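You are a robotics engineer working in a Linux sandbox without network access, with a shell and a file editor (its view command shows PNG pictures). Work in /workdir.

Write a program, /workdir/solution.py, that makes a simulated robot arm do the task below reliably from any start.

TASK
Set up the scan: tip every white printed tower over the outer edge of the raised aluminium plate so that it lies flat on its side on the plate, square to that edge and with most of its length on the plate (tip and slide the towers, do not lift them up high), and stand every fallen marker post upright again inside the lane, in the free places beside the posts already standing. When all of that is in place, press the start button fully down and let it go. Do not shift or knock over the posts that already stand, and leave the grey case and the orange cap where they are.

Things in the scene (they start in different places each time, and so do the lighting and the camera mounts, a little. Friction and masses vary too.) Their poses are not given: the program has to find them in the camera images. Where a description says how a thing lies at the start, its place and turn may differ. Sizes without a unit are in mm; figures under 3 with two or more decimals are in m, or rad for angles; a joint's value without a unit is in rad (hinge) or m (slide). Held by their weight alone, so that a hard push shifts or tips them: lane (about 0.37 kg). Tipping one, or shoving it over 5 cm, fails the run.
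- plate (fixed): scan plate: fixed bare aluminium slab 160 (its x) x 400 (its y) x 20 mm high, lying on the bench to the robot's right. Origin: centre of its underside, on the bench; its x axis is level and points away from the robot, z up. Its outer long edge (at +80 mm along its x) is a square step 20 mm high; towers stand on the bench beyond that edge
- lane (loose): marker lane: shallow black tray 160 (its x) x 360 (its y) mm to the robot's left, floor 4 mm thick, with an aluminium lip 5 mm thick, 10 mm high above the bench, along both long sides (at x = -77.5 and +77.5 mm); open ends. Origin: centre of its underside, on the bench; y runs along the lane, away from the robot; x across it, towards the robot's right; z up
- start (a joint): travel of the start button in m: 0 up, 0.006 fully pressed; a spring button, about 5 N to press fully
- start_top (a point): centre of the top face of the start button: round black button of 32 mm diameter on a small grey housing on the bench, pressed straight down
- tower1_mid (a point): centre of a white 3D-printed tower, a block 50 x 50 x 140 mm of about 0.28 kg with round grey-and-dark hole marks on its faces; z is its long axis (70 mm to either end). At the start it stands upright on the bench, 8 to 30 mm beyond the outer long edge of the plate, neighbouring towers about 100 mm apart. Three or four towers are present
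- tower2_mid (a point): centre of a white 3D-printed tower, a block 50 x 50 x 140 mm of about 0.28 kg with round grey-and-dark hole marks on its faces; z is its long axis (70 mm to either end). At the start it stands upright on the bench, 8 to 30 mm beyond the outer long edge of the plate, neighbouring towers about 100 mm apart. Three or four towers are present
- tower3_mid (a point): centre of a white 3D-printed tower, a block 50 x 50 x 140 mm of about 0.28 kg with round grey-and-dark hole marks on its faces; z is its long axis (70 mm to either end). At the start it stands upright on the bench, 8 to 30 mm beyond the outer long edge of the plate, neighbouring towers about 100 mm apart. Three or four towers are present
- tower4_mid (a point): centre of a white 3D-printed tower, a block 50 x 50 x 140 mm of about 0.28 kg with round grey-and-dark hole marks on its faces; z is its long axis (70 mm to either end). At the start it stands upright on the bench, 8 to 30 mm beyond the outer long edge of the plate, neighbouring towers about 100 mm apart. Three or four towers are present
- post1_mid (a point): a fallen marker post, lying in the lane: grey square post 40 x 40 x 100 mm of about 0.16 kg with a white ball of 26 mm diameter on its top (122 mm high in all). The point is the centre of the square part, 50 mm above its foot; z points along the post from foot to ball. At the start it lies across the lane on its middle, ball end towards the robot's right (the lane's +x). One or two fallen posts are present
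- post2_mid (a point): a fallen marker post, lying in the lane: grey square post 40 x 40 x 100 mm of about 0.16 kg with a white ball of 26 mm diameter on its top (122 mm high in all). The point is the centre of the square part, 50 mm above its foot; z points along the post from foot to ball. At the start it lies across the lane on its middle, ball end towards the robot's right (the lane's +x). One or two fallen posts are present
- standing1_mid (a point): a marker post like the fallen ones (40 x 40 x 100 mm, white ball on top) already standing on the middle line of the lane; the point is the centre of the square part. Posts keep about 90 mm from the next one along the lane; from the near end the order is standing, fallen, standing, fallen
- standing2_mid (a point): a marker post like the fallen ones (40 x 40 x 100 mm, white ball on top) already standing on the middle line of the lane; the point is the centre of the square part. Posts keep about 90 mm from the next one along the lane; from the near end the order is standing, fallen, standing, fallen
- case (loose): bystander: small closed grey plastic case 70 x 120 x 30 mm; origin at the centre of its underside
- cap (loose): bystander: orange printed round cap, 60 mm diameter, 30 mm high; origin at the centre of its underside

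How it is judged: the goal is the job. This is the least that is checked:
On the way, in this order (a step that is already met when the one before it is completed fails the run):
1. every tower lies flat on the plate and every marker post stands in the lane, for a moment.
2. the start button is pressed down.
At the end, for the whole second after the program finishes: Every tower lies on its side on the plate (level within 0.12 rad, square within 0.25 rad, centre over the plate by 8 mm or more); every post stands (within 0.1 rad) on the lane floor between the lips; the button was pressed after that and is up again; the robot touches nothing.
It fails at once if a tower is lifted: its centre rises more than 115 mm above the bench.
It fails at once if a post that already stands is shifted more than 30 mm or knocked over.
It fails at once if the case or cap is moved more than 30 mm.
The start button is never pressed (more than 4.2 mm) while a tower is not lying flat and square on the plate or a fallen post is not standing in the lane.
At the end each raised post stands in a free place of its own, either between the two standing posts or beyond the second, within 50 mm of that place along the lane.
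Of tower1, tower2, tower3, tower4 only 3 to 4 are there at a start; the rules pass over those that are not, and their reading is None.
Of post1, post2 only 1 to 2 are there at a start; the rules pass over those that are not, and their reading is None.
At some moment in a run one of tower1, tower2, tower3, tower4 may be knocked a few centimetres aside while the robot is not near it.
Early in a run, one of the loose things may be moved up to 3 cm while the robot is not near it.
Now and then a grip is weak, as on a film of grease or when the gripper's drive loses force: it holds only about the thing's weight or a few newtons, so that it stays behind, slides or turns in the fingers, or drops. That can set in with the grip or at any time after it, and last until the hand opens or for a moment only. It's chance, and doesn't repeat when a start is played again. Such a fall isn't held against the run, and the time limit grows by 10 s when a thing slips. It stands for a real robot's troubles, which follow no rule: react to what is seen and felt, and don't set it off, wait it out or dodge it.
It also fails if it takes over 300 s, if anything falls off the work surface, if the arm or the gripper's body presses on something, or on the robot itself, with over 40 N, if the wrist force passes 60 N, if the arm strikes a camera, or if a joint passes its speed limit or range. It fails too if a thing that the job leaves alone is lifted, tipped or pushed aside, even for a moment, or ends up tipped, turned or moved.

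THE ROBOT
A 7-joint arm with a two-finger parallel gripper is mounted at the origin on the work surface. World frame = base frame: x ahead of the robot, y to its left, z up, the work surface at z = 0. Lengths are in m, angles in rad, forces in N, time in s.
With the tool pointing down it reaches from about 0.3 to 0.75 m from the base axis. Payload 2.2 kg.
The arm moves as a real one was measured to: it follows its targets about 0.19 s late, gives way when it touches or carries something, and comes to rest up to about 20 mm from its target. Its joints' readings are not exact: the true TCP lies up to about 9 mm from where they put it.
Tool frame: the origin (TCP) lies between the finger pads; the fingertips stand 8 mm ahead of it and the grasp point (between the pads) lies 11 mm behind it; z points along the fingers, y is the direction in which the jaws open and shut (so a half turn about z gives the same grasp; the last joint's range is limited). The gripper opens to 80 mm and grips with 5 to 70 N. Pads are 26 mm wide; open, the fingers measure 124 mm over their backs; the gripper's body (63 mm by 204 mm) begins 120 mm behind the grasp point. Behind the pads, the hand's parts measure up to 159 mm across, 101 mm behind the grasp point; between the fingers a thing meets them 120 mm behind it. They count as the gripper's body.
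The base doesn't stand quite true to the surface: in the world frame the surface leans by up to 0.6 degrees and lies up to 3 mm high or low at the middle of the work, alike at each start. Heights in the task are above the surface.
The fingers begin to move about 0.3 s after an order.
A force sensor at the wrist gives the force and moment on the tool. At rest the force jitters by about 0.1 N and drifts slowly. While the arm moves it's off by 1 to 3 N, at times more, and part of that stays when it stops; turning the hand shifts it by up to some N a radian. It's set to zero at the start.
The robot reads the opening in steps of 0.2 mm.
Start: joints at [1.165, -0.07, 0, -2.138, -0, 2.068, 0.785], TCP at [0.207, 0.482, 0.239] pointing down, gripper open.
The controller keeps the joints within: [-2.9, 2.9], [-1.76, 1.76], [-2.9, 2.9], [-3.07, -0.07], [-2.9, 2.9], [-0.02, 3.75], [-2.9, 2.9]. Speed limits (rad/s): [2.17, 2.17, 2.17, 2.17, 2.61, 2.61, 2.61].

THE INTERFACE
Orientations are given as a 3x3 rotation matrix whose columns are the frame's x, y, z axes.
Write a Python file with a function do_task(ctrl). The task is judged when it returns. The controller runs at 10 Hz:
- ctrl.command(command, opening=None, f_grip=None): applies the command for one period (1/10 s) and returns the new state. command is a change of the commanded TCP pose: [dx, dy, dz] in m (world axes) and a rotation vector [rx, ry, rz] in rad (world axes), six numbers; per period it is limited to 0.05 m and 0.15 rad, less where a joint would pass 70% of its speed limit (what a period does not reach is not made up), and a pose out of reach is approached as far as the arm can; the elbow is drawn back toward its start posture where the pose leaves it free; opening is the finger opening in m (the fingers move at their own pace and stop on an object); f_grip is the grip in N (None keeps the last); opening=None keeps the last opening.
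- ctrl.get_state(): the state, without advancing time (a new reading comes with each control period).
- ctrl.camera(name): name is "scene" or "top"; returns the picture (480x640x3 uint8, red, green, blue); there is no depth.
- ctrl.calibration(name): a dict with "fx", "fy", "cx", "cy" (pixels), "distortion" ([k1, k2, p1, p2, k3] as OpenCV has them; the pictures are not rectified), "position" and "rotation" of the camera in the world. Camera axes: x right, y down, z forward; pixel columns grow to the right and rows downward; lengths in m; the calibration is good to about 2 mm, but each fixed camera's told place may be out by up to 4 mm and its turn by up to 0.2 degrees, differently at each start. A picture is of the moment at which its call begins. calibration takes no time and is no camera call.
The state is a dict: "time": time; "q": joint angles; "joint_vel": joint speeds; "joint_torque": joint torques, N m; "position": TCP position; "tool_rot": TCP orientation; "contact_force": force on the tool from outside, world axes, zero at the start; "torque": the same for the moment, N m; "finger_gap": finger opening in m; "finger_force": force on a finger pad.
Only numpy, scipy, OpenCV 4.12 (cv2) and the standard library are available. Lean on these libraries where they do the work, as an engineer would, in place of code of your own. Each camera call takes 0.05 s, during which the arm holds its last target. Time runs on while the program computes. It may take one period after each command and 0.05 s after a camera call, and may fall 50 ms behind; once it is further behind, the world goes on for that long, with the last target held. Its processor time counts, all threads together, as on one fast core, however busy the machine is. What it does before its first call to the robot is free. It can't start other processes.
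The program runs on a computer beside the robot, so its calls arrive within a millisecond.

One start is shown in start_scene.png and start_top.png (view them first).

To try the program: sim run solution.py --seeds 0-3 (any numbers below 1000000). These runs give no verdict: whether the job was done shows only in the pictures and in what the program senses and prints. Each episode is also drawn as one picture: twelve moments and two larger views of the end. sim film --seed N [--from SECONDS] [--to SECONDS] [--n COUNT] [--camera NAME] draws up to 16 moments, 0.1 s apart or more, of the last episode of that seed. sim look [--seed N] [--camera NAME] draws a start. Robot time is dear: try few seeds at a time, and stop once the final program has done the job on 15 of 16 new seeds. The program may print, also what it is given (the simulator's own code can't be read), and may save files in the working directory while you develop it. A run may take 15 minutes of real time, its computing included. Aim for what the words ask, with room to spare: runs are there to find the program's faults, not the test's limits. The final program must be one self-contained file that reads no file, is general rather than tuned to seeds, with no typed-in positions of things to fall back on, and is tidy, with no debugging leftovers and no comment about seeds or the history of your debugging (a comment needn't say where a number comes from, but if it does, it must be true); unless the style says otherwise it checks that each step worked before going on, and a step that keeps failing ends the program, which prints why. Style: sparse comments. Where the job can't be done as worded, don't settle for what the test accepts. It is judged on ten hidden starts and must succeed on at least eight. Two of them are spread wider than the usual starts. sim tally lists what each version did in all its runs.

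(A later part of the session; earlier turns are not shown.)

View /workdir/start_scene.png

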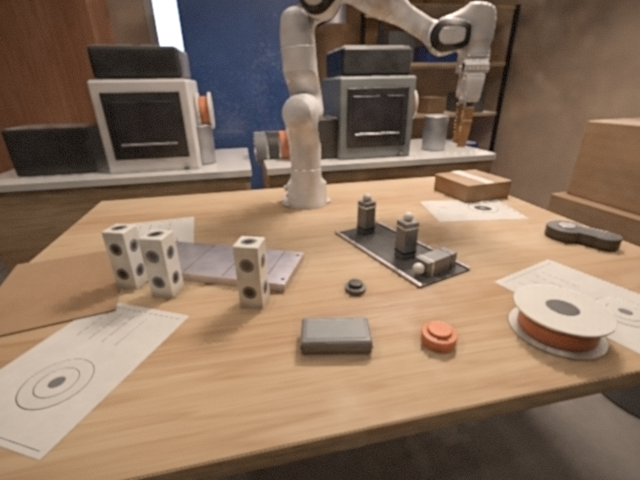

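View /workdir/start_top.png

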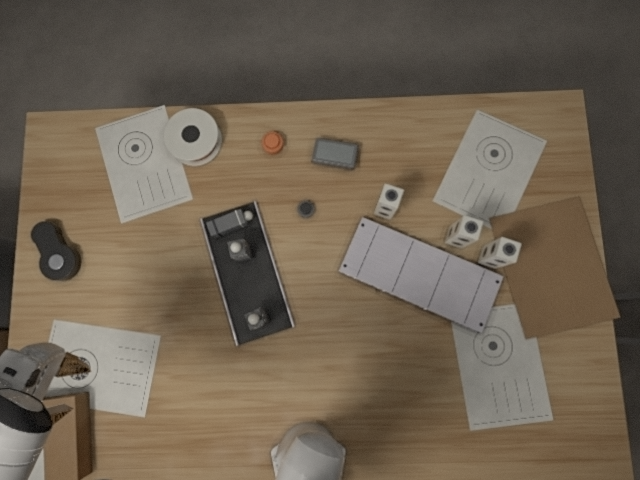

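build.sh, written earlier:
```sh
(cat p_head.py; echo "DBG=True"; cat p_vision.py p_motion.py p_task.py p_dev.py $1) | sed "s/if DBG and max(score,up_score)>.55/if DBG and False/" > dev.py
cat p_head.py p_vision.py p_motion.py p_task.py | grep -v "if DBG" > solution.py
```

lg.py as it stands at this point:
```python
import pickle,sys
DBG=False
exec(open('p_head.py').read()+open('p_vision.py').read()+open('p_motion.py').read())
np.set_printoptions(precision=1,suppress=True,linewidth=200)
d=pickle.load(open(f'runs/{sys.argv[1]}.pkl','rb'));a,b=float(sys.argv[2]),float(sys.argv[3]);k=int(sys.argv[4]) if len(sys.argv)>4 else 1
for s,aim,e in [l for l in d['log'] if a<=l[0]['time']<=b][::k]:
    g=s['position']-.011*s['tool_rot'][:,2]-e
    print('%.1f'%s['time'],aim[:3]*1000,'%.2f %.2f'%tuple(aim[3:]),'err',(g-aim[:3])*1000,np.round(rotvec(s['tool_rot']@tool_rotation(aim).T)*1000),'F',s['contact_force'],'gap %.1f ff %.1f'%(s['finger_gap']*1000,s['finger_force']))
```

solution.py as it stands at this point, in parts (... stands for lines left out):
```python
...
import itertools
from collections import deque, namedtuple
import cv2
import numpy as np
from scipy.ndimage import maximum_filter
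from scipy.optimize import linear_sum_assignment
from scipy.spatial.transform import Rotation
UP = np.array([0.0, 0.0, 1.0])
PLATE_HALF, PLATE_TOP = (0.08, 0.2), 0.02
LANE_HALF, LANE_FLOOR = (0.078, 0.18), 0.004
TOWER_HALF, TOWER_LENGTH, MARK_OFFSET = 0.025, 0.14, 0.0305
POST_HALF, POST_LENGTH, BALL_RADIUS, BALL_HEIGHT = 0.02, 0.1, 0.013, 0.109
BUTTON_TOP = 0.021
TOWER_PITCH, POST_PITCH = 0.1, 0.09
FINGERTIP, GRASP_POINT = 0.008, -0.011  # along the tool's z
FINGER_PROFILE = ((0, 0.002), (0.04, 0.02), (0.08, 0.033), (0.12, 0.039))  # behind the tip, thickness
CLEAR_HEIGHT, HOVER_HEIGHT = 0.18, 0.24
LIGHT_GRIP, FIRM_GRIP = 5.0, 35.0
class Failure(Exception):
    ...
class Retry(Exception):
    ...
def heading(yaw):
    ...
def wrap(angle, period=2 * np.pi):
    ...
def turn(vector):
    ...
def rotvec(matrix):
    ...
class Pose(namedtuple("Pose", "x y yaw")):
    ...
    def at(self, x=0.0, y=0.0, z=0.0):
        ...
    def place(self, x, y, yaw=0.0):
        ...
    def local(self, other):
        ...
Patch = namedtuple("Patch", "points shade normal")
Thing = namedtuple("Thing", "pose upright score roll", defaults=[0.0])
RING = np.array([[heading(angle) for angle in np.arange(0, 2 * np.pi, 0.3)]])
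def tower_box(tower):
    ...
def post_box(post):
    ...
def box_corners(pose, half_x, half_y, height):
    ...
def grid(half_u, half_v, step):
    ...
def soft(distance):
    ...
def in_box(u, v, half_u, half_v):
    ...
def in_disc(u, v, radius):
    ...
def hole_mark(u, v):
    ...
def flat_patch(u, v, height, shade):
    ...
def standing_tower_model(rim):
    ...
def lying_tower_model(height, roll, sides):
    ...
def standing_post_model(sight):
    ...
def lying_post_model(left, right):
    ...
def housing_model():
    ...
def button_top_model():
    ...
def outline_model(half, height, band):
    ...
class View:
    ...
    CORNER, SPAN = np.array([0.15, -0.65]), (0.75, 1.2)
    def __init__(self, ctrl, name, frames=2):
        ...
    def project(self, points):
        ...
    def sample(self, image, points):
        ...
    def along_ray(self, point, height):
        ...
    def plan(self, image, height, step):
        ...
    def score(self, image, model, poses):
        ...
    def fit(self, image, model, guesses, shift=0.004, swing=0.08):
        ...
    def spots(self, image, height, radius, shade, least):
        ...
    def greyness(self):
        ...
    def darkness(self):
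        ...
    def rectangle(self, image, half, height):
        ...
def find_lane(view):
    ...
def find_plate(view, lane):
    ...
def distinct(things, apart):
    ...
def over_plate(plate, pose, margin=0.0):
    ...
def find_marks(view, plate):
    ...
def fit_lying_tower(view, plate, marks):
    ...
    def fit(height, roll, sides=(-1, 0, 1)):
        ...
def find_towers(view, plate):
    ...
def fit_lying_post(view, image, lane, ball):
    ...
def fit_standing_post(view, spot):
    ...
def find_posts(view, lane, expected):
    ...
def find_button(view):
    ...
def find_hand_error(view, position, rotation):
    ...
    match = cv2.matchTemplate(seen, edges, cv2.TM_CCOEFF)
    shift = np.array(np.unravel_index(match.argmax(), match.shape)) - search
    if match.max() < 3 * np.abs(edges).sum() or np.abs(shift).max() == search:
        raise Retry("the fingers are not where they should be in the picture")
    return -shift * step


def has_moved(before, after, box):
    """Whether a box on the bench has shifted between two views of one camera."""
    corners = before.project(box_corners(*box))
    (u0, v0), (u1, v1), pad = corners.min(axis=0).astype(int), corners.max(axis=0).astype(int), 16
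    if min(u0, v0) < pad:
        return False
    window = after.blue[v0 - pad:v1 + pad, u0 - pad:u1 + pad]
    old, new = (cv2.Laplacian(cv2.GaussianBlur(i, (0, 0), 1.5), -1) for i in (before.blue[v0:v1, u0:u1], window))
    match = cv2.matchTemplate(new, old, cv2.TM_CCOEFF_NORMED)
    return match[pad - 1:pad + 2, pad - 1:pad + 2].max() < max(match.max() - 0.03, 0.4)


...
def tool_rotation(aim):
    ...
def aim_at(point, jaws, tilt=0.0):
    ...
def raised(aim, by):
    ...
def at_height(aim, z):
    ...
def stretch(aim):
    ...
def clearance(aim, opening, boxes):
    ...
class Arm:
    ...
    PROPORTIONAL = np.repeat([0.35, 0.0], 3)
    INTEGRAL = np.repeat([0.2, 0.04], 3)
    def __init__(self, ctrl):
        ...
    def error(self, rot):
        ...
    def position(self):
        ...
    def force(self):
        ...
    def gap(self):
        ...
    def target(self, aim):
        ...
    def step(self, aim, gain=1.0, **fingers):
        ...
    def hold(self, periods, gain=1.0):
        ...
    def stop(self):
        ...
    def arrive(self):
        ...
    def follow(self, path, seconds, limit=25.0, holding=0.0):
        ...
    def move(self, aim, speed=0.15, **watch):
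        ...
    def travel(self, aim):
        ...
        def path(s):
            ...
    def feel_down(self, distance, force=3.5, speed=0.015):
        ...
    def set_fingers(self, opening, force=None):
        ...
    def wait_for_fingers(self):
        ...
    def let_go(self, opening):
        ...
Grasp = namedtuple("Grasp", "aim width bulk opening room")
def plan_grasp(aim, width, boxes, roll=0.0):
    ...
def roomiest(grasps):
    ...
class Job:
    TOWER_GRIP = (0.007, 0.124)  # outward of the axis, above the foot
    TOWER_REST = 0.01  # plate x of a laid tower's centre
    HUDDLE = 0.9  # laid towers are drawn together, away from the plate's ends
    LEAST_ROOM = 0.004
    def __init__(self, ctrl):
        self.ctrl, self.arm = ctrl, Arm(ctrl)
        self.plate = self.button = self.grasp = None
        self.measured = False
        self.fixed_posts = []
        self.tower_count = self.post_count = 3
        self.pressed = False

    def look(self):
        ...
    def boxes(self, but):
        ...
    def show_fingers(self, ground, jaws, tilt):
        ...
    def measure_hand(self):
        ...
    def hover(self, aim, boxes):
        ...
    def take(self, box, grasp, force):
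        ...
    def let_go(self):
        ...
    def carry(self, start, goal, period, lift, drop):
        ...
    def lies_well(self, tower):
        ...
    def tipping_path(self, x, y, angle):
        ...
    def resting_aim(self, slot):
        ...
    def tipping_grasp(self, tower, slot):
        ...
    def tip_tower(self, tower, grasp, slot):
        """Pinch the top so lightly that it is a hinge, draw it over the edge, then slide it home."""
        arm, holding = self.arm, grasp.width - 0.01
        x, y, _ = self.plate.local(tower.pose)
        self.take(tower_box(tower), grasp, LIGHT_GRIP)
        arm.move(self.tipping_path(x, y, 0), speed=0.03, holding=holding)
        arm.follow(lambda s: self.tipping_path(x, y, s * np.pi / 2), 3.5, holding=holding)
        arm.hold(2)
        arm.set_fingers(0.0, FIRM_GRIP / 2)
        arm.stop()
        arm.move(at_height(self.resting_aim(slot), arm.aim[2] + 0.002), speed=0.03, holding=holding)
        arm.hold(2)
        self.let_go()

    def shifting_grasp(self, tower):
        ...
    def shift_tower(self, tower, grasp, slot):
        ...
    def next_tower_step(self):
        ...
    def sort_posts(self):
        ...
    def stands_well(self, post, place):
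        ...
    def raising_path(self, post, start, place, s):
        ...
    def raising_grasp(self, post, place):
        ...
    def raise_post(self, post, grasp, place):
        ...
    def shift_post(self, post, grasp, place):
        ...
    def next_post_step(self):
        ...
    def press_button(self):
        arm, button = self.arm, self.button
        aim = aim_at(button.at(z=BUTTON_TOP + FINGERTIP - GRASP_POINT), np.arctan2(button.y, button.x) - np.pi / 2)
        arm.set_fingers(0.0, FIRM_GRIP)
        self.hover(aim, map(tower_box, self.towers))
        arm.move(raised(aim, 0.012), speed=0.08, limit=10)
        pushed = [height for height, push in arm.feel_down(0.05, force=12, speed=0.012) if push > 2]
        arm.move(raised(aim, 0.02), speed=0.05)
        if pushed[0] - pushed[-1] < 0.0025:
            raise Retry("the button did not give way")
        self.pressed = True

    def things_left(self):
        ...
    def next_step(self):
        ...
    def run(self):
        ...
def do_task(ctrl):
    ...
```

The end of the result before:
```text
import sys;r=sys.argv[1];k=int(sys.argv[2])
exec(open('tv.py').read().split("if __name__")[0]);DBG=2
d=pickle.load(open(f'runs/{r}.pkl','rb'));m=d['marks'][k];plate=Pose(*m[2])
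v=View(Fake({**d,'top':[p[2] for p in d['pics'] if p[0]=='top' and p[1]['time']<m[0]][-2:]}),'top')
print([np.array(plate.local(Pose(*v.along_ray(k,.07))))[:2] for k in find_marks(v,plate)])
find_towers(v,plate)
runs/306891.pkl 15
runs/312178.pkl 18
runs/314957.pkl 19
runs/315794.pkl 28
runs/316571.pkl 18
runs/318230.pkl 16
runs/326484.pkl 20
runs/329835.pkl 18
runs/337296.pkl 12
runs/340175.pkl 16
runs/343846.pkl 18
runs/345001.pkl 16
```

```bash
cd /workdir && cat > tm2.py <<'E'
import pickle,sys,numpy as np
exec(open('solution.py').read())
class C:
    def __init__(s,c,im): s.c=c; s.im=im
    def calibration(s,n): return s.c
    def camera(s,n): return s.im
def num(before, after, box):
    corners = before.project(box_corners(*box))
    (u0, v0), (u1, v1), pad = corners.min(axis=0).astype(int), corners.max(axis=0).astype(int), 16
    window = after.blue[v0 - pad:v1 + pad, u0 - pad:u1 + pad]
    old, new = (cv2.Laplacian(cv2.GaussianBlur(i, (0, 0), 1.5), -1) for i in (before.blue[v0:v1, u0:u1], window))
    match = cv2.matchTemplate(new, old, cv2.TM_CCOEFF_NORMED)
    return match[pad - 1:pad + 2, pad - 1:pad + 2].max(), match.max()
for f,c,p,seq in pickle.load(open('tm.pkl','rb')):
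    print(f); plate=Pose(*p)
    looks=[(t,View(C(c,im),'scene',1),[Thing(Pose(*x[0]),*x[1:]) for x in T]) for k,t,im,T in seq if k=='look']
    for k,t,im,T in seq:
        if k=='hover':
            t0,v,T=[l for l in looks if l[0]<t][-1]
            now=View(C(c,im),'scene',1)
            print('  hover %.0f'%t,' '.join('%s%.2f/%.2f%s'%('U' if x.upright else 'L',*num(v,now,tower_box(x)),'*' if has_moved(v,now,tower_box(x)) else '') for x in T))
    for a,b in zip(looks,looks[1:]):
        for x in a[2]:
            dd=min([np.linalg.norm(x.pose.at()-y.pose.at()) for y in b[2] if y.upright==x.upright]+[1])
            if 0.012<dd<0.085 and sum(t.upright for t in b[2])==sum(t.upright for t in a[2]) or (0.012<dd<.085 and not x.upright): print('  MOVED %.0f %s %.0fmm'%(b[0],'U' if x.upright else 'L',dd*1e3),'%.2f/%.2f'%num(a[1],b[1],tower_box(x)),has_moved(a[1],b[1],tower_box(x)))
E
OMP_NUM_THREADS=1 python3 tm2.py
python3 - <<'E'
import pickle,glob,numpy as np
for f in sorted(glob.glob('/workdir/runs/*.pkl')):
    d=pickle.load(open(f,'rb'));L=[l for l in d['log'] if l[1] is not None]
    seg=[];cur=[]
    for st,aim,_ in L:
        if 0.044<st['finger_gap']<0.056 and 2<st['finger_force']<9: cur.append(st['contact_force'])
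        else:
            if len(cur)>30: c=np.array(cur); seg.append(np.linalg.norm(c-c[5],axis=1).max())
            cur=[]
    print(f[-10:],np.round(seg,1))
E
```

```text
runs/306891.pkl
  hover 15 U0.93/0.93 U0.96/0.96 U0.91/0.91
  hover 34 U0.95/0.95 U0.97/0.97 L0.85/0.85
  hover 53 U0.94/0.94 L0.89/0.89 L0.89/0.89
  hover 77 L0.95/0.95 L0.92/0.92 L0.88/0.88
  hover 95 L0.96/0.96 L0.94/0.94 L0.90/0.90
  hover 113 L0.96/0.96 L0.95/0.95 L0.91/0.91
runs/312178.pkl
  hover 20 U0.97/0.97 U0.96/0.96 U0.96/0.96 U0.97/0.97
  hover 39 U0.97/0.97 U0.71/0.71 U-0.08/0.23* L0.95/0.95
  hover 46 U0.97/0.97 U0.98/0.98 U0.97/0.97 L0.96/0.96
  hover 66 U0.98/0.98 L0.96/0.96 U0.96/0.96 L0.97/0.97
  hover 86 L0.97/0.97 L0.97/0.97 U0.97/0.97 L0.90/0.90
  hover 103 L0.96/0.96 L0.96/0.96 U0.98/0.98 L0.95/0.95
  hover 122 L0.97/0.97 L0.97/0.97 L0.97/0.97 L0.96/0.96
  hover 140 L0.97/0.97 L0.97/0.97 L0.97/0.97 L0.97/0.97
  MOVED 42 U 76mm -0.07/0.23 True
  MOVED 99 U 78mm -0.01/0.25 True
runs/314957.pkl
  hover 16 U0.97/0.97 U0.97/0.97 U0.97/0.97 U0.96/0.96
  hover 35 U0.97/0.97 U0.97/0.97 U0.96/0.96 L0.98/0.98
  hover 54 U0.97/0.97 L0.99/0.99 U0.96/0.96 L0.96/0.96
  hover 73 U0.97/0.97 L0.98/0.98 L0.98/0.98 L0.95/0.95
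  hover 92 L0.97/0.97 L0.96/0.96 L0.97/0.97 L0.95/0.95
  hover 114 L0.98/0.98 L0.98/0.98 L0.96/0.96 L0.95/0.95
  hover 133 L0.97/0.97 L0.98/0.98 L0.98/0.98 L0.98/0.98
  hover 151 L0.98/0.98 L0.98/0.98 L0.98/0.98 L0.97/0.97
  MOVED 51 L 70mm 0.07/0.66 True
  MOVED 105 L 68mm 0.13/0.63 True
runs/315794.pkl
  hover 18 U0.97/0.97 U0.96/0.96 U0.97/0.97 U0.95/0.95
  hover 37 U0.96/0.96 U0.90/0.90 U0.94/0.94 L0.95/0.95
  hover 54 U0.97/0.97 U0.95/0.95 U0.97/0.97 L0.97/0.97
  hover 71 U0.97/0.97 U0.96/0.96 U0.95/0.95 L0.98/0.98
  hover 90 L0.95/0.95 U0.97/0.97 U0.93/0.93 L0.98/0.98
  hover 109 L0.95/0.95 U0.97/0.97 U0.96/0.96 L0.95/0.95
  hover 124 L0.95/0.95 U0.97/0.97 U0.96/0.96 L0.95/0.95
  hover 143 L0.95/0.95 U0.97/0.97 L0.97/0.97 L0.94/0.94
  hover 162 L0.96/0.96 L0.97/0.97 L0.95/0.95 L0.91/0.91
  hover 177 L0.96/0.96 L0.97/0.97 L0.95/0.95 L0.93/0.93
  hover 197 L0.95/0.95 L0.98/0.98 L0.97/0.97 L0.94/0.94
  hover 213 L0.96/0.96 L0.98/0.98 L0.96/0.96 L0.94/0.94
  hover 231 L0.96/0.96 L0.98/0.98 L0.97/0.97 L0.94/0.94
  MOVED 67 U 40mm 0.02/0.35 True
  MOVED 67 L 42mm -0.01/0.90 True
  MOVED 121 U 44mm 0.20/0.60 True
runs/316571.pkl
  hover 16 U0.98/0.98 U0.98/0.98 U0.97/0.97 U0.96/0.96
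  hover 33 U0.98/0.98 U0.98/0.98 U0.97/0.97 L0.98/0.98
  hover 50 U0.98/0.98 U0.97/0.97 L0.98/0.98 L0.98/0.98
  hover 68 U0.97/0.97 L0.98/0.98 L0.98/0.98 L0.99/0.99
  hover 90 L0.93/0.93 L0.94/0.94 L0.96/0.96 L0.98/0.98
  hover 108 L0.95/0.95 L0.96/0.96 L0.96/0.96 L0.94/0.94
  MOVED 65 L 43mm 0.12/0.77 True
runs/318230.pkl
  hover 20 U0.97/0.97 U0.98/0.98 U0.98/0.98 U0.98/0.98
  hover 39 U0.97/0.97 U0.98/0.98 U0.98/0.98 L0.98/0.98
  hover 58 U0.97/0.97 U0.98/0.98 L0.97/0.97 L0.96/0.96
  hover 78 U0.98/0.98 L0.96/0.96 L0.95/0.95 L0.96/0.96
  hover 97 L0.97/0.97 L0.97/0.97 L0.96/0.96 L0.98/0.98
  hover 116 L0.97/0.97 L0.97/0.97 L0.96/0.96 L0.98/0.98
  hover 134 L0.97/0.97 L0.97/0.97 L0.96/0.96 L0.98/0.98
runs/326484.pkl
  hover 20 U0.83/0.83 U0.07/0.66* U0.70/0.70 U0.98/0.98
  hover 40 U0.98/0.98 U0.98/0.98 U0.98/0.98 L0.97/0.97
  hover 60 L0.99/0.99 U0.98/0.98 U0.97/0.97 L0.97/0.97
  hover 77 L0.99/0.99 U0.97/0.97 U0.98/0.98 L0.98/0.98
  hover 97 L0.98/0.98 U0.98/0.98 L0.98/0.98 L0.96/0.96
  hover 116 L0.98/0.98 L0.98/0.98 L0.98/0.98 L0.98/0.98
  hover 134 L0.98/0.98 L0.98/0.98 L0.98/0.98 L0.97/0.97
  hover 149 L0.98/0.98 L0.98/0.98 L0.98/0.98 L0.97/0.97
  hover 167 L0.98/0.98 L0.98/0.98 L0.97/0.97 L0.97/0.97
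  MOVED 74 U 71mm 0.13/0.46 True
runs/329835.pkl
  hover 16 U0.95/0.95 U0.92/0.92 U0.93/0.93 U0.97/0.97
  hover 33 U0.96/0.96 U0.97/0.97 U0.97/0.97 L0.97/0.97
  hover 50 U0.95/0.95 U0.97/0.97 L0.98/0.98 L0.98/0.98
  hover 67 U0.97/0.97 L0.97/0.97 L0.97/0.97 L0.98/0.98
  hover 85 L0.97/0.97 L0.97/0.97 L0.97/0.97 L0.98/0.98
  hover 106 L0.97/0.97 L0.97/0.97 L0.97/0.97 L0.97/0.97
  hover 124 L0.97/0.97 L0.96/0.96 L0.97/0.97 L0.96/0.96
runs/337296.pkl
  hover 19 U0.98/0.98 U0.97/0.97 U0.95/0.95
  hover 38 U0.98/0.98 U0.97/0.97 L0.95/0.95
  hover 57 U0.98/0.98 L0.96/0.96 L0.94/0.94
  hover 77 L0.97/0.97 L0.96/0.96 L0.94/0.94
  hover 95 L0.97/0.97 L0.96/0.96 L0.94/0.94
  MOVED 54 L 42mm 0.04/0.71 True
runs/340175.pkl
  hover 19 U0.96/0.96 U0.98/0.98 U0.97/0.97
  hover 39 U0.96/0.96 U0.97/0.97 L0.98/0.98
  hover 58 U0.97/0.97 L0.98/0.98 L0.98/0.98
  hover 76 U0.98/0.98 L0.98/0.98 L0.98/0.98
  hover 95 L0.94/0.94 L0.93/0.93 L0.95/0.95
  hover 113 L0.96/0.96 L0.96/0.96 L0.98/0.98
  hover 132 L0.97/0.97 L0.97/0.97 L0.97/0.97
  MOVED 72 U 52mm -0.05/0.45 True
runs/343846.pkl
  hover 19 U0.97/0.97 U0.97/0.97 U0.94/0.94 U0.88/0.88
  hover 38 U0.99/0.99 U0.96/0.96 U0.91/0.91 L0.95/0.95
  hover 57 U0.98/0.98 U0.97/0.97 L0.91/0.91 L0.93/0.93
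  hover 74 U0.98/0.98 U0.96/0.96 L0.90/0.90 L0.93/0.93
  hover 93 U0.98/0.98 L0.97/0.97 L0.91/0.91 L0.94/0.94
  hover 112 L0.99/0.99 L0.98/0.98 L0.92/0.92 L0.96/0.96
  hover 131 L0.99/0.99 L0.98/0.98 L0.91/0.91 L0.95/0.95
  hover 149 L0.99/0.99 L0.98/0.98 L0.91/0.91 L0.96/0.96
  MOVED 70 U 53mm 0.40/0.42 False
runs/345001.pkl
  hover 19 U0.96/0.96 U0.97/0.97 U0.98/0.98 U0.98/0.98
  hover 38 U0.97/0.97 U0.97/0.97 U0.98/0.98 L0.96/0.96
  hover 58 U0.97/0.97 U0.97/0.97 L0.97/0.97 L0.96/0.96
  hover 77 L0.85/0.85 U0.90/0.90 L0.97/0.97 L0.96/0.96
  hover 94 L0.95/0.95 U0.97/0.97 L0.98/0.98 L0.96/0.96
  hover 113 L0.96/0.96 L0.97/0.97 L0.97/0.97 L0.96/0.96
  hover 132 L0.96/0.96 L0.97/0.97 L0.97/0.97 L0.96/0.96
  MOVED 90 L 50mm 0.11/0.80 True
306891.pkl [3.9 3.1 4.4]
312178.pkl [3.8 4.4 4.6 5.8]
314957.pkl [3.  4.1 3.7 5. ]
315794.pkl [3.6 4.5 3.4 2.5]
316571.pkl [3.5 4.7 6.4 2.9]
318230.pkl [3.6 3.5 2.7 4.8]
326484.pkl [4.3 5.1 4.2 4.9]
329835.pkl [3.  6.2 6.7 5.1]
337296.pkl [3.6 2.7 3.5]
340175.pkl [4.1 4.5 5.6]
343846.pkl [2.4 5.1 3.8 4.3]
345001.pkl [3.4 3.2 3.8 3.2]
```

```bash
cd /workdir && cat > tm3.py <<'E'
exec(open('tm2.py').read().split("for f,c,p,seq")[0])
import glob
for f in sorted(glob.glob('runs/*.pkl')):
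    d=pickle.load(open(f,'rb')); P=d['pics']; r=[]
    for i,(n,st,im) in enumerate(P):
        if n=='scene' and P[i-1][0]=='scene' and st['finger_gap']>0.03 and st['position'][1]>0.05 and abs(st['tool_rot'][2,2])<0.95:
            v=View(C(d['top_cal'],P[i-2][2]),'top',1); lane=find_lane(v)
            a,b=View(C(d['scene_cal'],P[i-1][2]),'scene',1),View(C(d['scene_cal'],im),'scene',1)
            r.append(['%.2f/%.2f'%num(a,b,post_box(p)) for p in find_posts(v,lane,4) if not p.upright])
    print(f,r)
E
OMP_NUM_THREADS=1 python3 tm3.py; sed -n 78,100p p_task.py
```

```text
runs/306891.pkl [['0.81/0.81', '0.93/0.93'], ['0.92/0.92']]
runs/312178.pkl [['0.97/0.97']]
runs/314957.pkl [['0.97/0.97', '0.98/0.98'], ['0.98/0.98']]
runs/315794.pkl [['0.97/0.97', '0.94/0.94'], ['0.90/0.90', '0.95/0.95'], ['0.95/0.95'], ['0.96/0.96']]
runs/316571.pkl []
runs/318230.pkl [['0.96/0.96', '0.92/0.92'], ['0.97/0.97']]
runs/326484.pkl [['0.96/0.96', '0.95/0.95'], ['0.96/0.96'], ['0.97/0.97']]
runs/329835.pkl []
runs/337296.pkl [['0.96/0.96']]
runs/340175.pkl [['0.96/0.96', '0.96/0.96'], ['0.97/0.97']]
runs/343846.pkl [['0.88/0.88', '0.95/0.95'], ['0.94/0.94']]
runs/345001.pkl [['0.96/0.96']]
        arm.offset, self.measured = np.array([x, y, high]), True
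        if DBG: print('hand error', arm.offset, arm.twist, _)

    def hover(self, aim, boxes):
        """Go above the aim and make sure that the boxes are still where they were seen."""
        self.arm.travel(at_height(aim, HOVER_HEIGHT))
        self.arm.hold(3)
        now = View(self.ctrl, "scene", 1)
        if any(has_moved(self.side, now, box) for box in boxes):
            raise Retry("something was moved while the arm was on its way")

    def take(self, box, grasp, force):
        """Go down around a thing in one stroke, so that no joint has to reverse, and grip it."""
        arm = self.arm
        arm.set_fingers(grasp.opening)
        self.hover(grasp.aim, [box])
        self.grasp = grasp
        arm.follow(lambda s: at_height(grasp.aim, HOVER_HEIGHT + s * (grasp.aim[2] - HOVER_HEIGHT)), 3.6, limit=6)
        arm.arrive()
        arm.set_fingers(0.0, force)
        arm.wait_for_fingers()
        if not grasp.width - 0.008 < arm.gap() < grasp.bulk + 0.008:
            raise Retry(f"the fingers closed to {arm.gap() * 1000:.0f} mm instead of {grasp.width * 1000:.0f} mm")
```

```bash
cd /workdir && python3 - <<'E'
def sub(f,a,b):
    s=open(f).read(); assert s.count(a)==1,(f,a); open(f,'w').write(s.replace(a,b))
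sub('p_vision.py','def has_moved(before, after, box):','def has_moved(before, after, box, likeness):')
sub('p_vision.py','max(match.max() - 0.03, 0.4)','max(match.max() - 0.03, likeness)')
sub('p_task.py','''    def hover(self, aim, boxes):
        """Go above the aim and make sure that the boxes are still where they were seen."""''','''    def hover(self, aim, *boxes):
        """Go above the aim and make sure that the towers and the boxes are still where they were seen."""''')
sub('p_task.py','''        if any(has_moved(self.side, now, box) for box in boxes):
            raise''','''        likeness = 0.4 if self.alarmed else 0.75  # a second alarm in a row may be the arm's own shadow
        self.alarmed = any(has_moved(self.side, now, box, likeness) for box in (*boxes, *map(tower_box, self.towers)))
        if self.alarmed:
            raise''')
sub('p_task.py','self.hover(grasp.aim, [box])','self.hover(grasp.aim, box)')
sub('p_task.py','self.hover(aim, map(tower_box, self.towers))','self.hover(aim)')
sub('p_task.py','        self.measured = False\n','        self.measured = self.alarmed = self.pressed = False\n')
sub('p_task.py','        self.tower_count = self.post_count = 3\n        self.pressed = False\n','        self.tower_count = self.post_count = 3\n')
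sub('p_task.py','s * np.pi / 2), 3.5, holding=holding)','s * np.pi / 2), 3.5, limit=12, holding=holding)')
E
sh build.sh; awk 'length>120{print FNR": "length}' solution.py; sim run solution.py --seeds 23,26-28 | grep -v drawn; ls -t pics | head -4
```

```text
seed 23: ran (202.17 s, 13.07 s of it while the program computed)
  peaks (forces smoothed over 0.04 s; joint_speed as a share of its limit): {'wrist_N': 13.53, 'joint_speed': 0.77}
  printed:
      1.8 s: measure hand
     17.2 s: tip tower
      setback: the grip was lost
     32.5 s: tip tower
      setback: the hand ran into something
     43.9 s: tip tower
     63.7 s: tip tower
     84.0 s: shift tower
     99.7 s: tip tower
    118.7 s: shift tower
    134.5 s: shift tower
    150.3 s: tip tower
    169.6 s: raise post
    188.0 s: press button
    done: the towers lie on the plate, the posts stand, start was pressed
seed 26: ran (193.13 s, 12.33 s of it while the program computed)
  peaks (forces smoothed over 0.04 s; joint_speed as a share of its limit): {'wrist_N': 13.2, 'joint_speed': 0.77}
  printed:
      2.2 s: measure hand
     17.5 s: tip tower
     36.2 s: tip tower
     55.4 s: tip tower
     75.7 s: shift tower
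     93.7 s: shift tower
    109.0 s: tip tower
    127.9 s: raise post
      setback: the grip was lost
    142.5 s: raise post
    160.9 s: raise post
    179.6 s: press button
    done: the towers lie on the plate, the posts stand, start was pressed
seed 27: ran (143.74 s, 7.54 s of it while the program computed)
  peaks (forces smoothed over 0.04 s; joint_speed as a share of its limit): {'wrist_N': 13.93, 'joint_speed': 0.72}
  printed:
      1.6 s: measure hand
     16.6 s: tip tower
     35.3 s: tip tower
     54.1 s: tip tower
     73.5 s: tip tower
     93.4 s: raise post
    111.6 s: raise post
    130.1 s: press button
    done: the towers lie on the plate, the posts stand, start was pressed
seed 28: ran (180.03 s, 9.23 s of it while the program computed)
  peaks (forces smoothed over 0.04 s; joint_speed as a share of its limit): {'wrist_N': 13.64, 'joint_speed': 0.71}
  printed:
      1.9 s: measure hand
     17.4 s: tip tower
     36.6 s: tip tower
     57.3 s: shift tower
     73.8 s: tip tower
     93.3 s: shift tower
    109.1 s: tip tower
    129.0 s: raise post
    147.8 s: raise post
    166.3 s: press button
    done: the towers lie on the plate, the posts stand, start was pressed
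4 run
film_87_28.png
film_87_27.png
film_87_26.png
film_87_23.png
```

View /workdir/pics/film_87_23.png

```bash
cd /workdir && sim film --seed 23 --from 24 --to 42 --n 16 --camera scene; sim tally | tail -1
```

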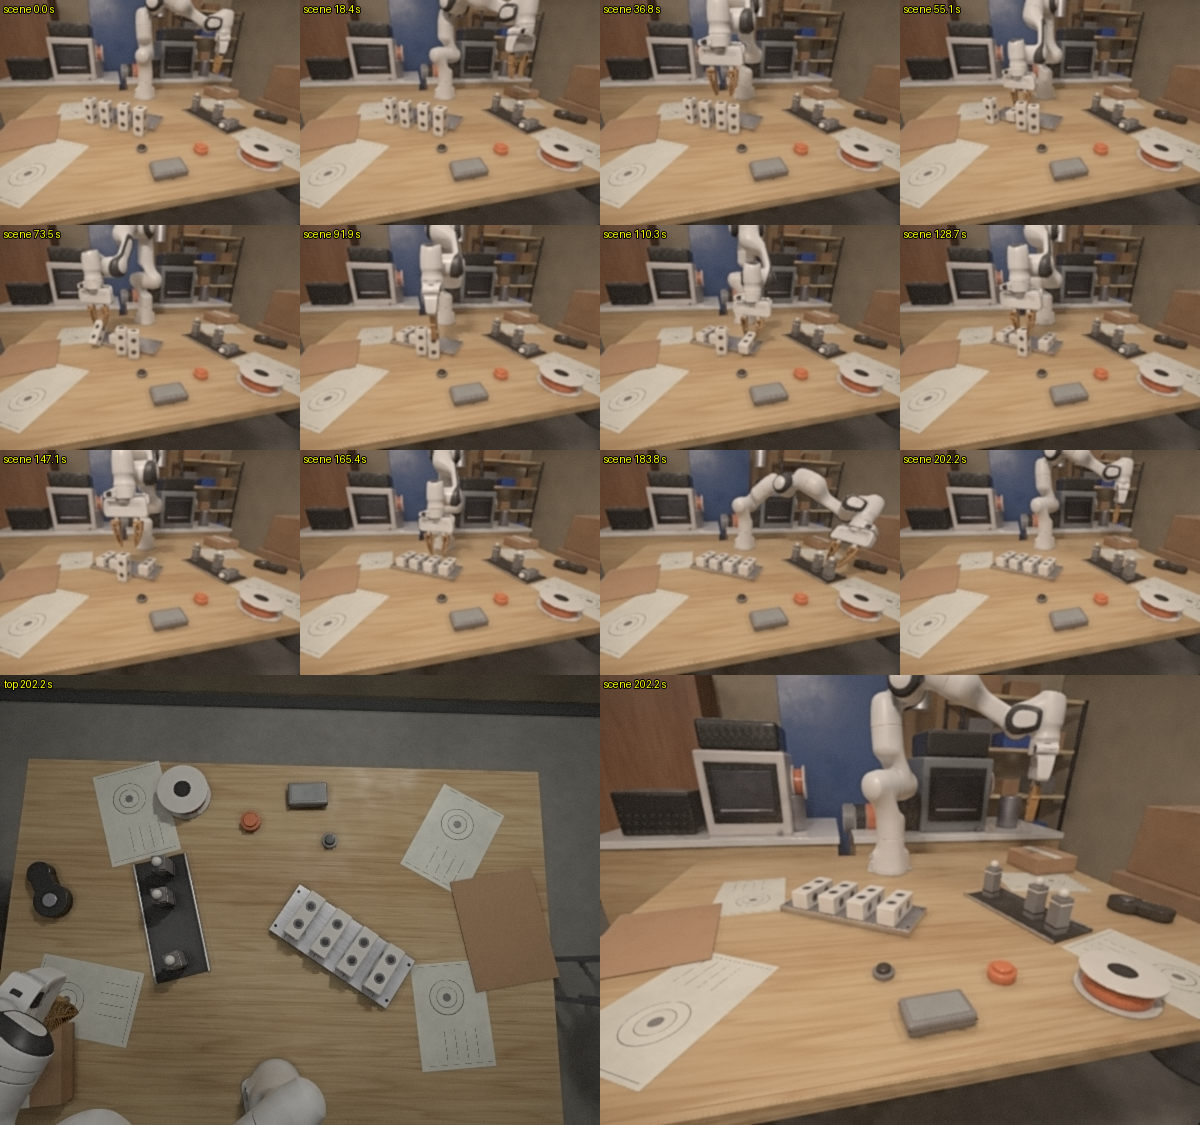

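```text
picture: /workdir/pics/part_3_23.png
version 16, solution.py as it stands: 4 runs, on seeds 23,26-28; peak wrist force 14 N, highest fall 0 mm, largest shift of a thing to be left alone 0 mm
```

View /workdir/pics/part_3_23.png

View /workdir/pics/film_87_26.png

View /workdir/pics/film_87_28.png

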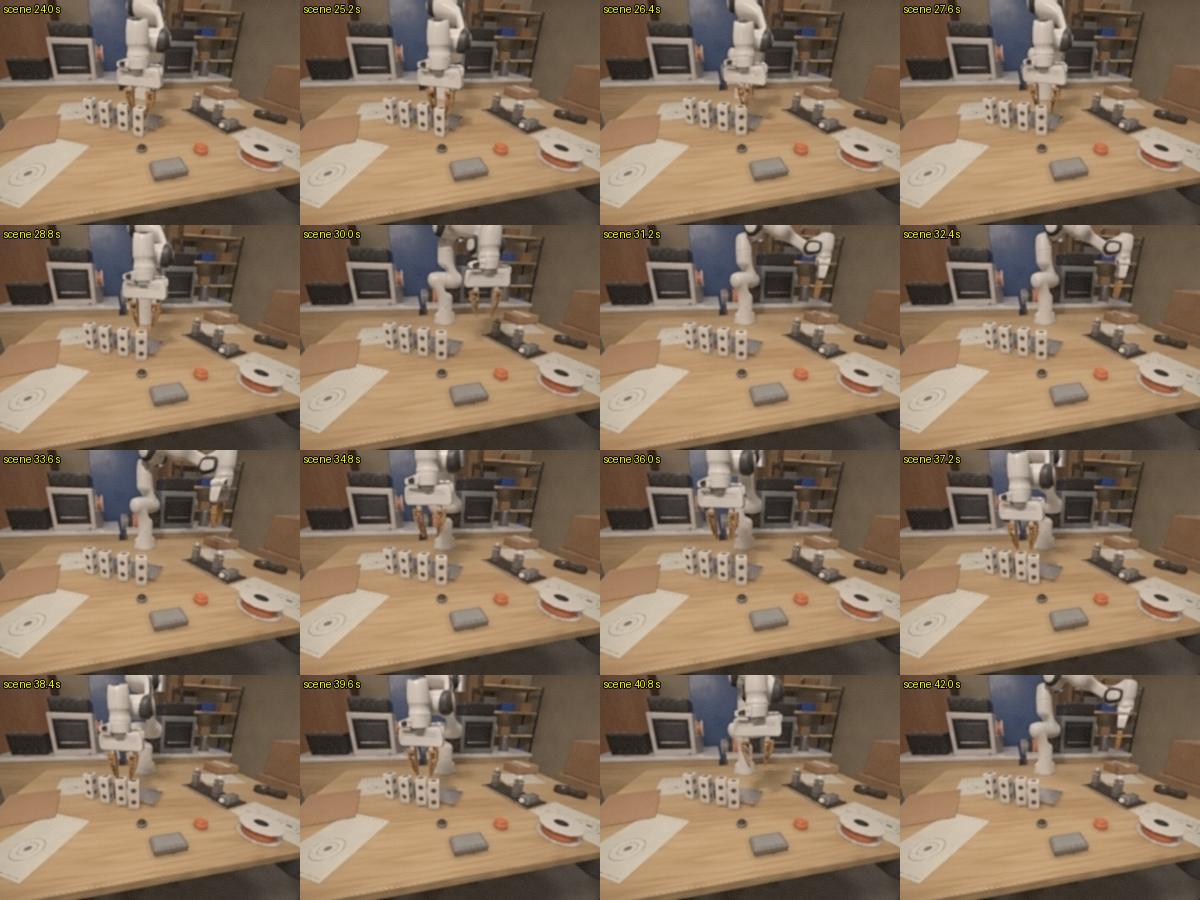

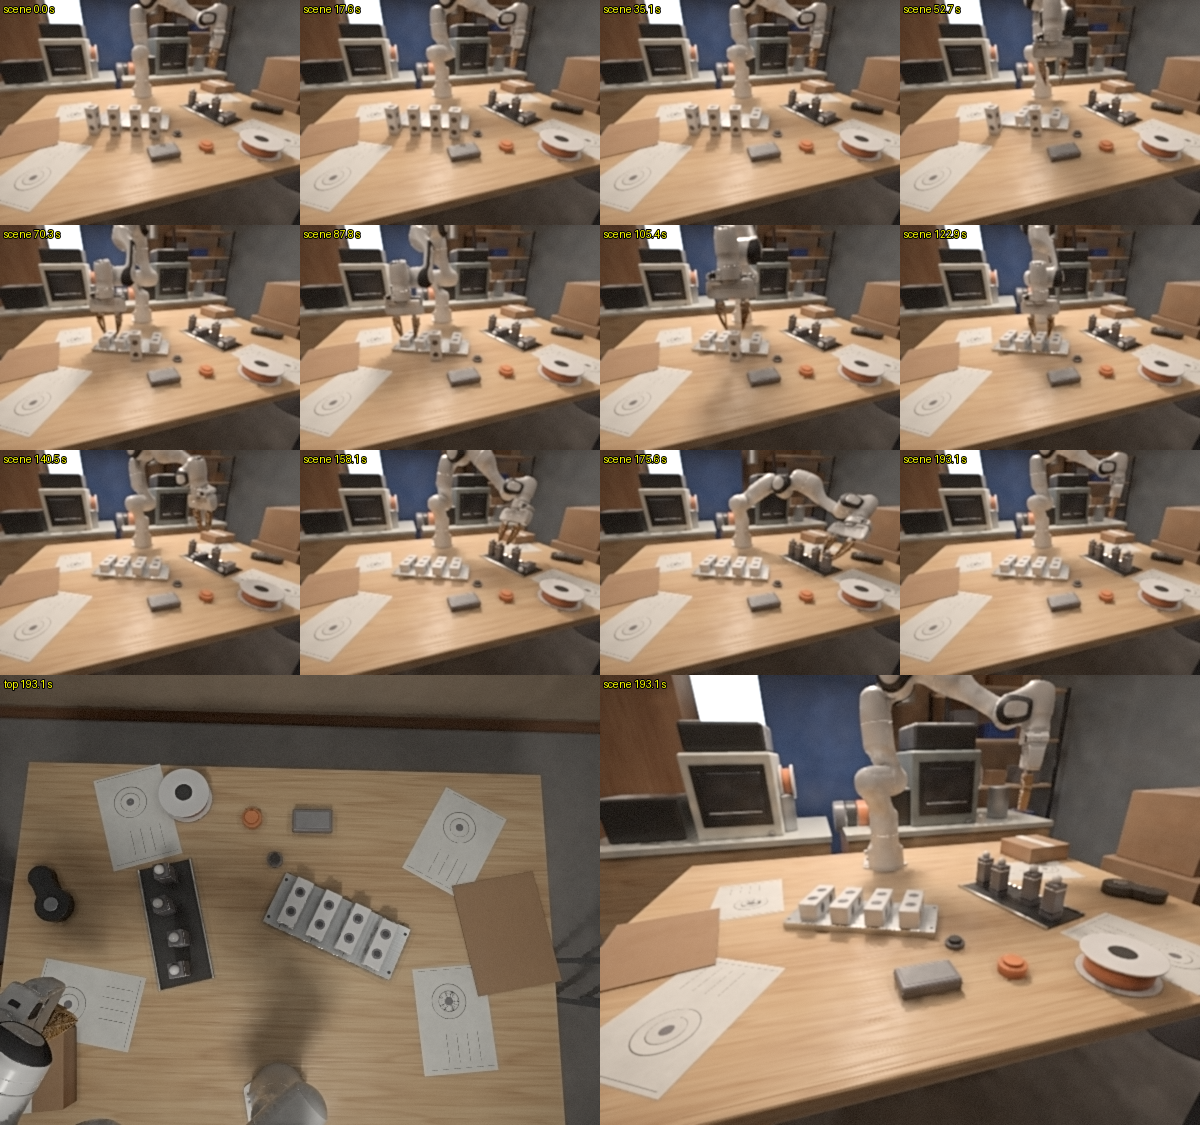

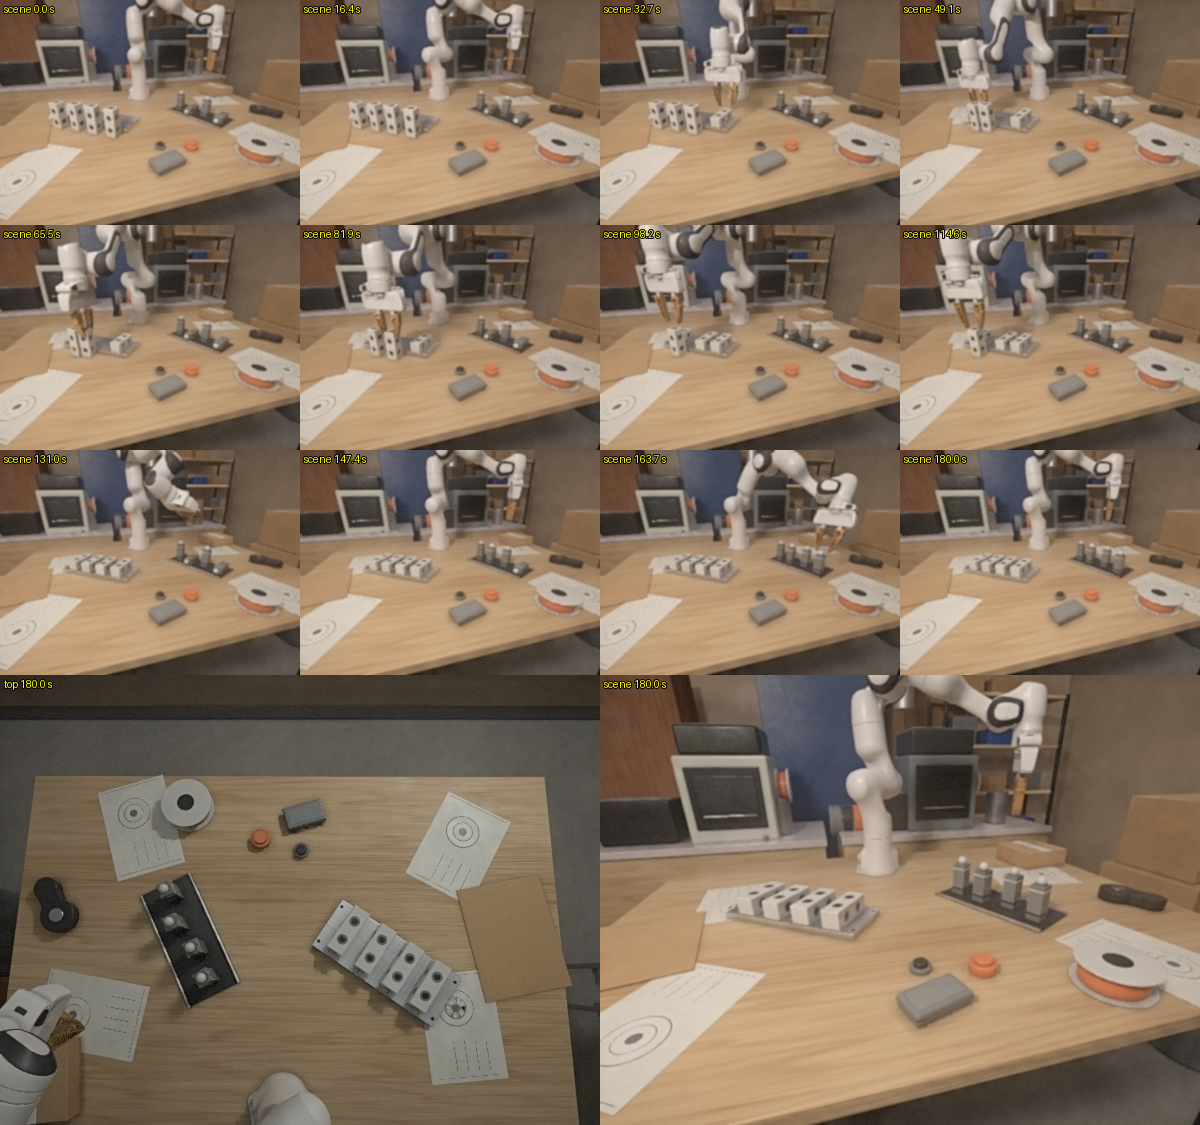

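```bash
cd /workdir && sim run solution.py --seeds 29-33 | grep -v drawn; sim tally | tail -1; ls -t pics | head -5
cat > ends.py <<'E'
import sys,glob,cv2,numpy as np,os
ims=[]
for s in sys.argv[1:]:
    f=max(glob.glob(f'pics/film_*_{s}.png'),key=os.path.getmtime); im=cv2.imread(f)
    a=im[760:1060,100:480]; b=im[790:1050,720:1110]; b=cv2.resize(b,(450,300))
    c=cv2.resize(im[65:190,60:255],(450,300))
    r=np.hstack([c,b,a]); cv2.putText(r,s,(5,22),0,.8,(0,255,255),2); ims.append(r)
cv2.imwrite('a.png',np.vstack(ims))
E
python3 ends.py 27 29 30 31 32 33
```

View /workdir/a.png

```text
seed 29: ran (9.09 s, 5.69 s of it while the program computed)
  peaks (forces smoothed over 0.04 s; joint_speed as a share of its limit): {'wrist_N': 0.04, 'joint_speed': 0.0}
  printed:
      setback: 1 posts seem to stand
      setback: 1 posts seem to stand
      setback: 1 posts seem to stand
      setback: 1 posts seem to stand
      setback: 1 posts seem to stand
      setback: 1 posts seem to stand
    gave up: six tries brought no progress: 1 posts seem to stand
seed 30: ran (107.92 s, 6.62 s of it while the program computed)
  peaks (forces smoothed over 0.04 s; joint_speed as a share of its limit): {'wrist_N': 14.33, 'joint_speed': 0.71}
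  printed:
      1.5 s: measure hand
     16.8 s: tip tower
     35.7 s: tip tower
     55.2 s: tip tower
     75.6 s: raise post
     94.2 s: press button
    done: the towers lie on the plate, the posts stand, start was pressed
seed 31: ran (107.29 s, 6.29 s of it while the program computed)
  peaks (forces smoothed over 0.04 s; joint_speed as a share of its limit): {'wrist_N': 13.25, 'joint_speed': 0.71}
  printed:
      1.6 s: measure hand
     16.9 s: tip tower
     35.7 s: tip tower
     55.1 s: tip tower
     75.3 s: raise post
     93.9 s: press button
    done: the towers lie on the plate, the posts stand, start was pressed
seed 32: ran (128.9 s, 6.9 s of it while the program computed)
  peaks (forces smoothed over 0.04 s; joint_speed as a share of its limit): {'wrist_N': 14.52, 'joint_speed': 0.71}
  printed:
      1.6 s: measure hand
     17.3 s: tip tower
     37.1 s: tip tower
     57.0 s: tip tower
     77.6 s: raise post
     96.4 s: raise post
    115.2 s: press button
    done: the towers lie on the plate, the posts stand, start was pressed
seed 33: ran (106.84 s, 7.24 s of it while the program computed)
  peaks (forces smoothed over 0.04 s; joint_speed as a share of its limit): {'wrist_N': 14.91, 'joint_speed': 0.71}
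  printed:
      1.8 s: measure hand
     17.0 s: tip tower
     36.2 s: tip tower
     55.3 s: tip tower
     74.9 s: raise post
     93.4 s: press button
    done: the towers lie on the plate, the posts stand, start was pressed
5 run
version 16, solution.py as it stands: 9 runs, on seeds 23,26-33; peak wrist force 15 N, highest fall 1 mm, largest shift of a thing to be left alone 0 mm
film_92_33.png
film_92_32.png
film_92_31.png
film_92_30.png
film_92_29.png
```

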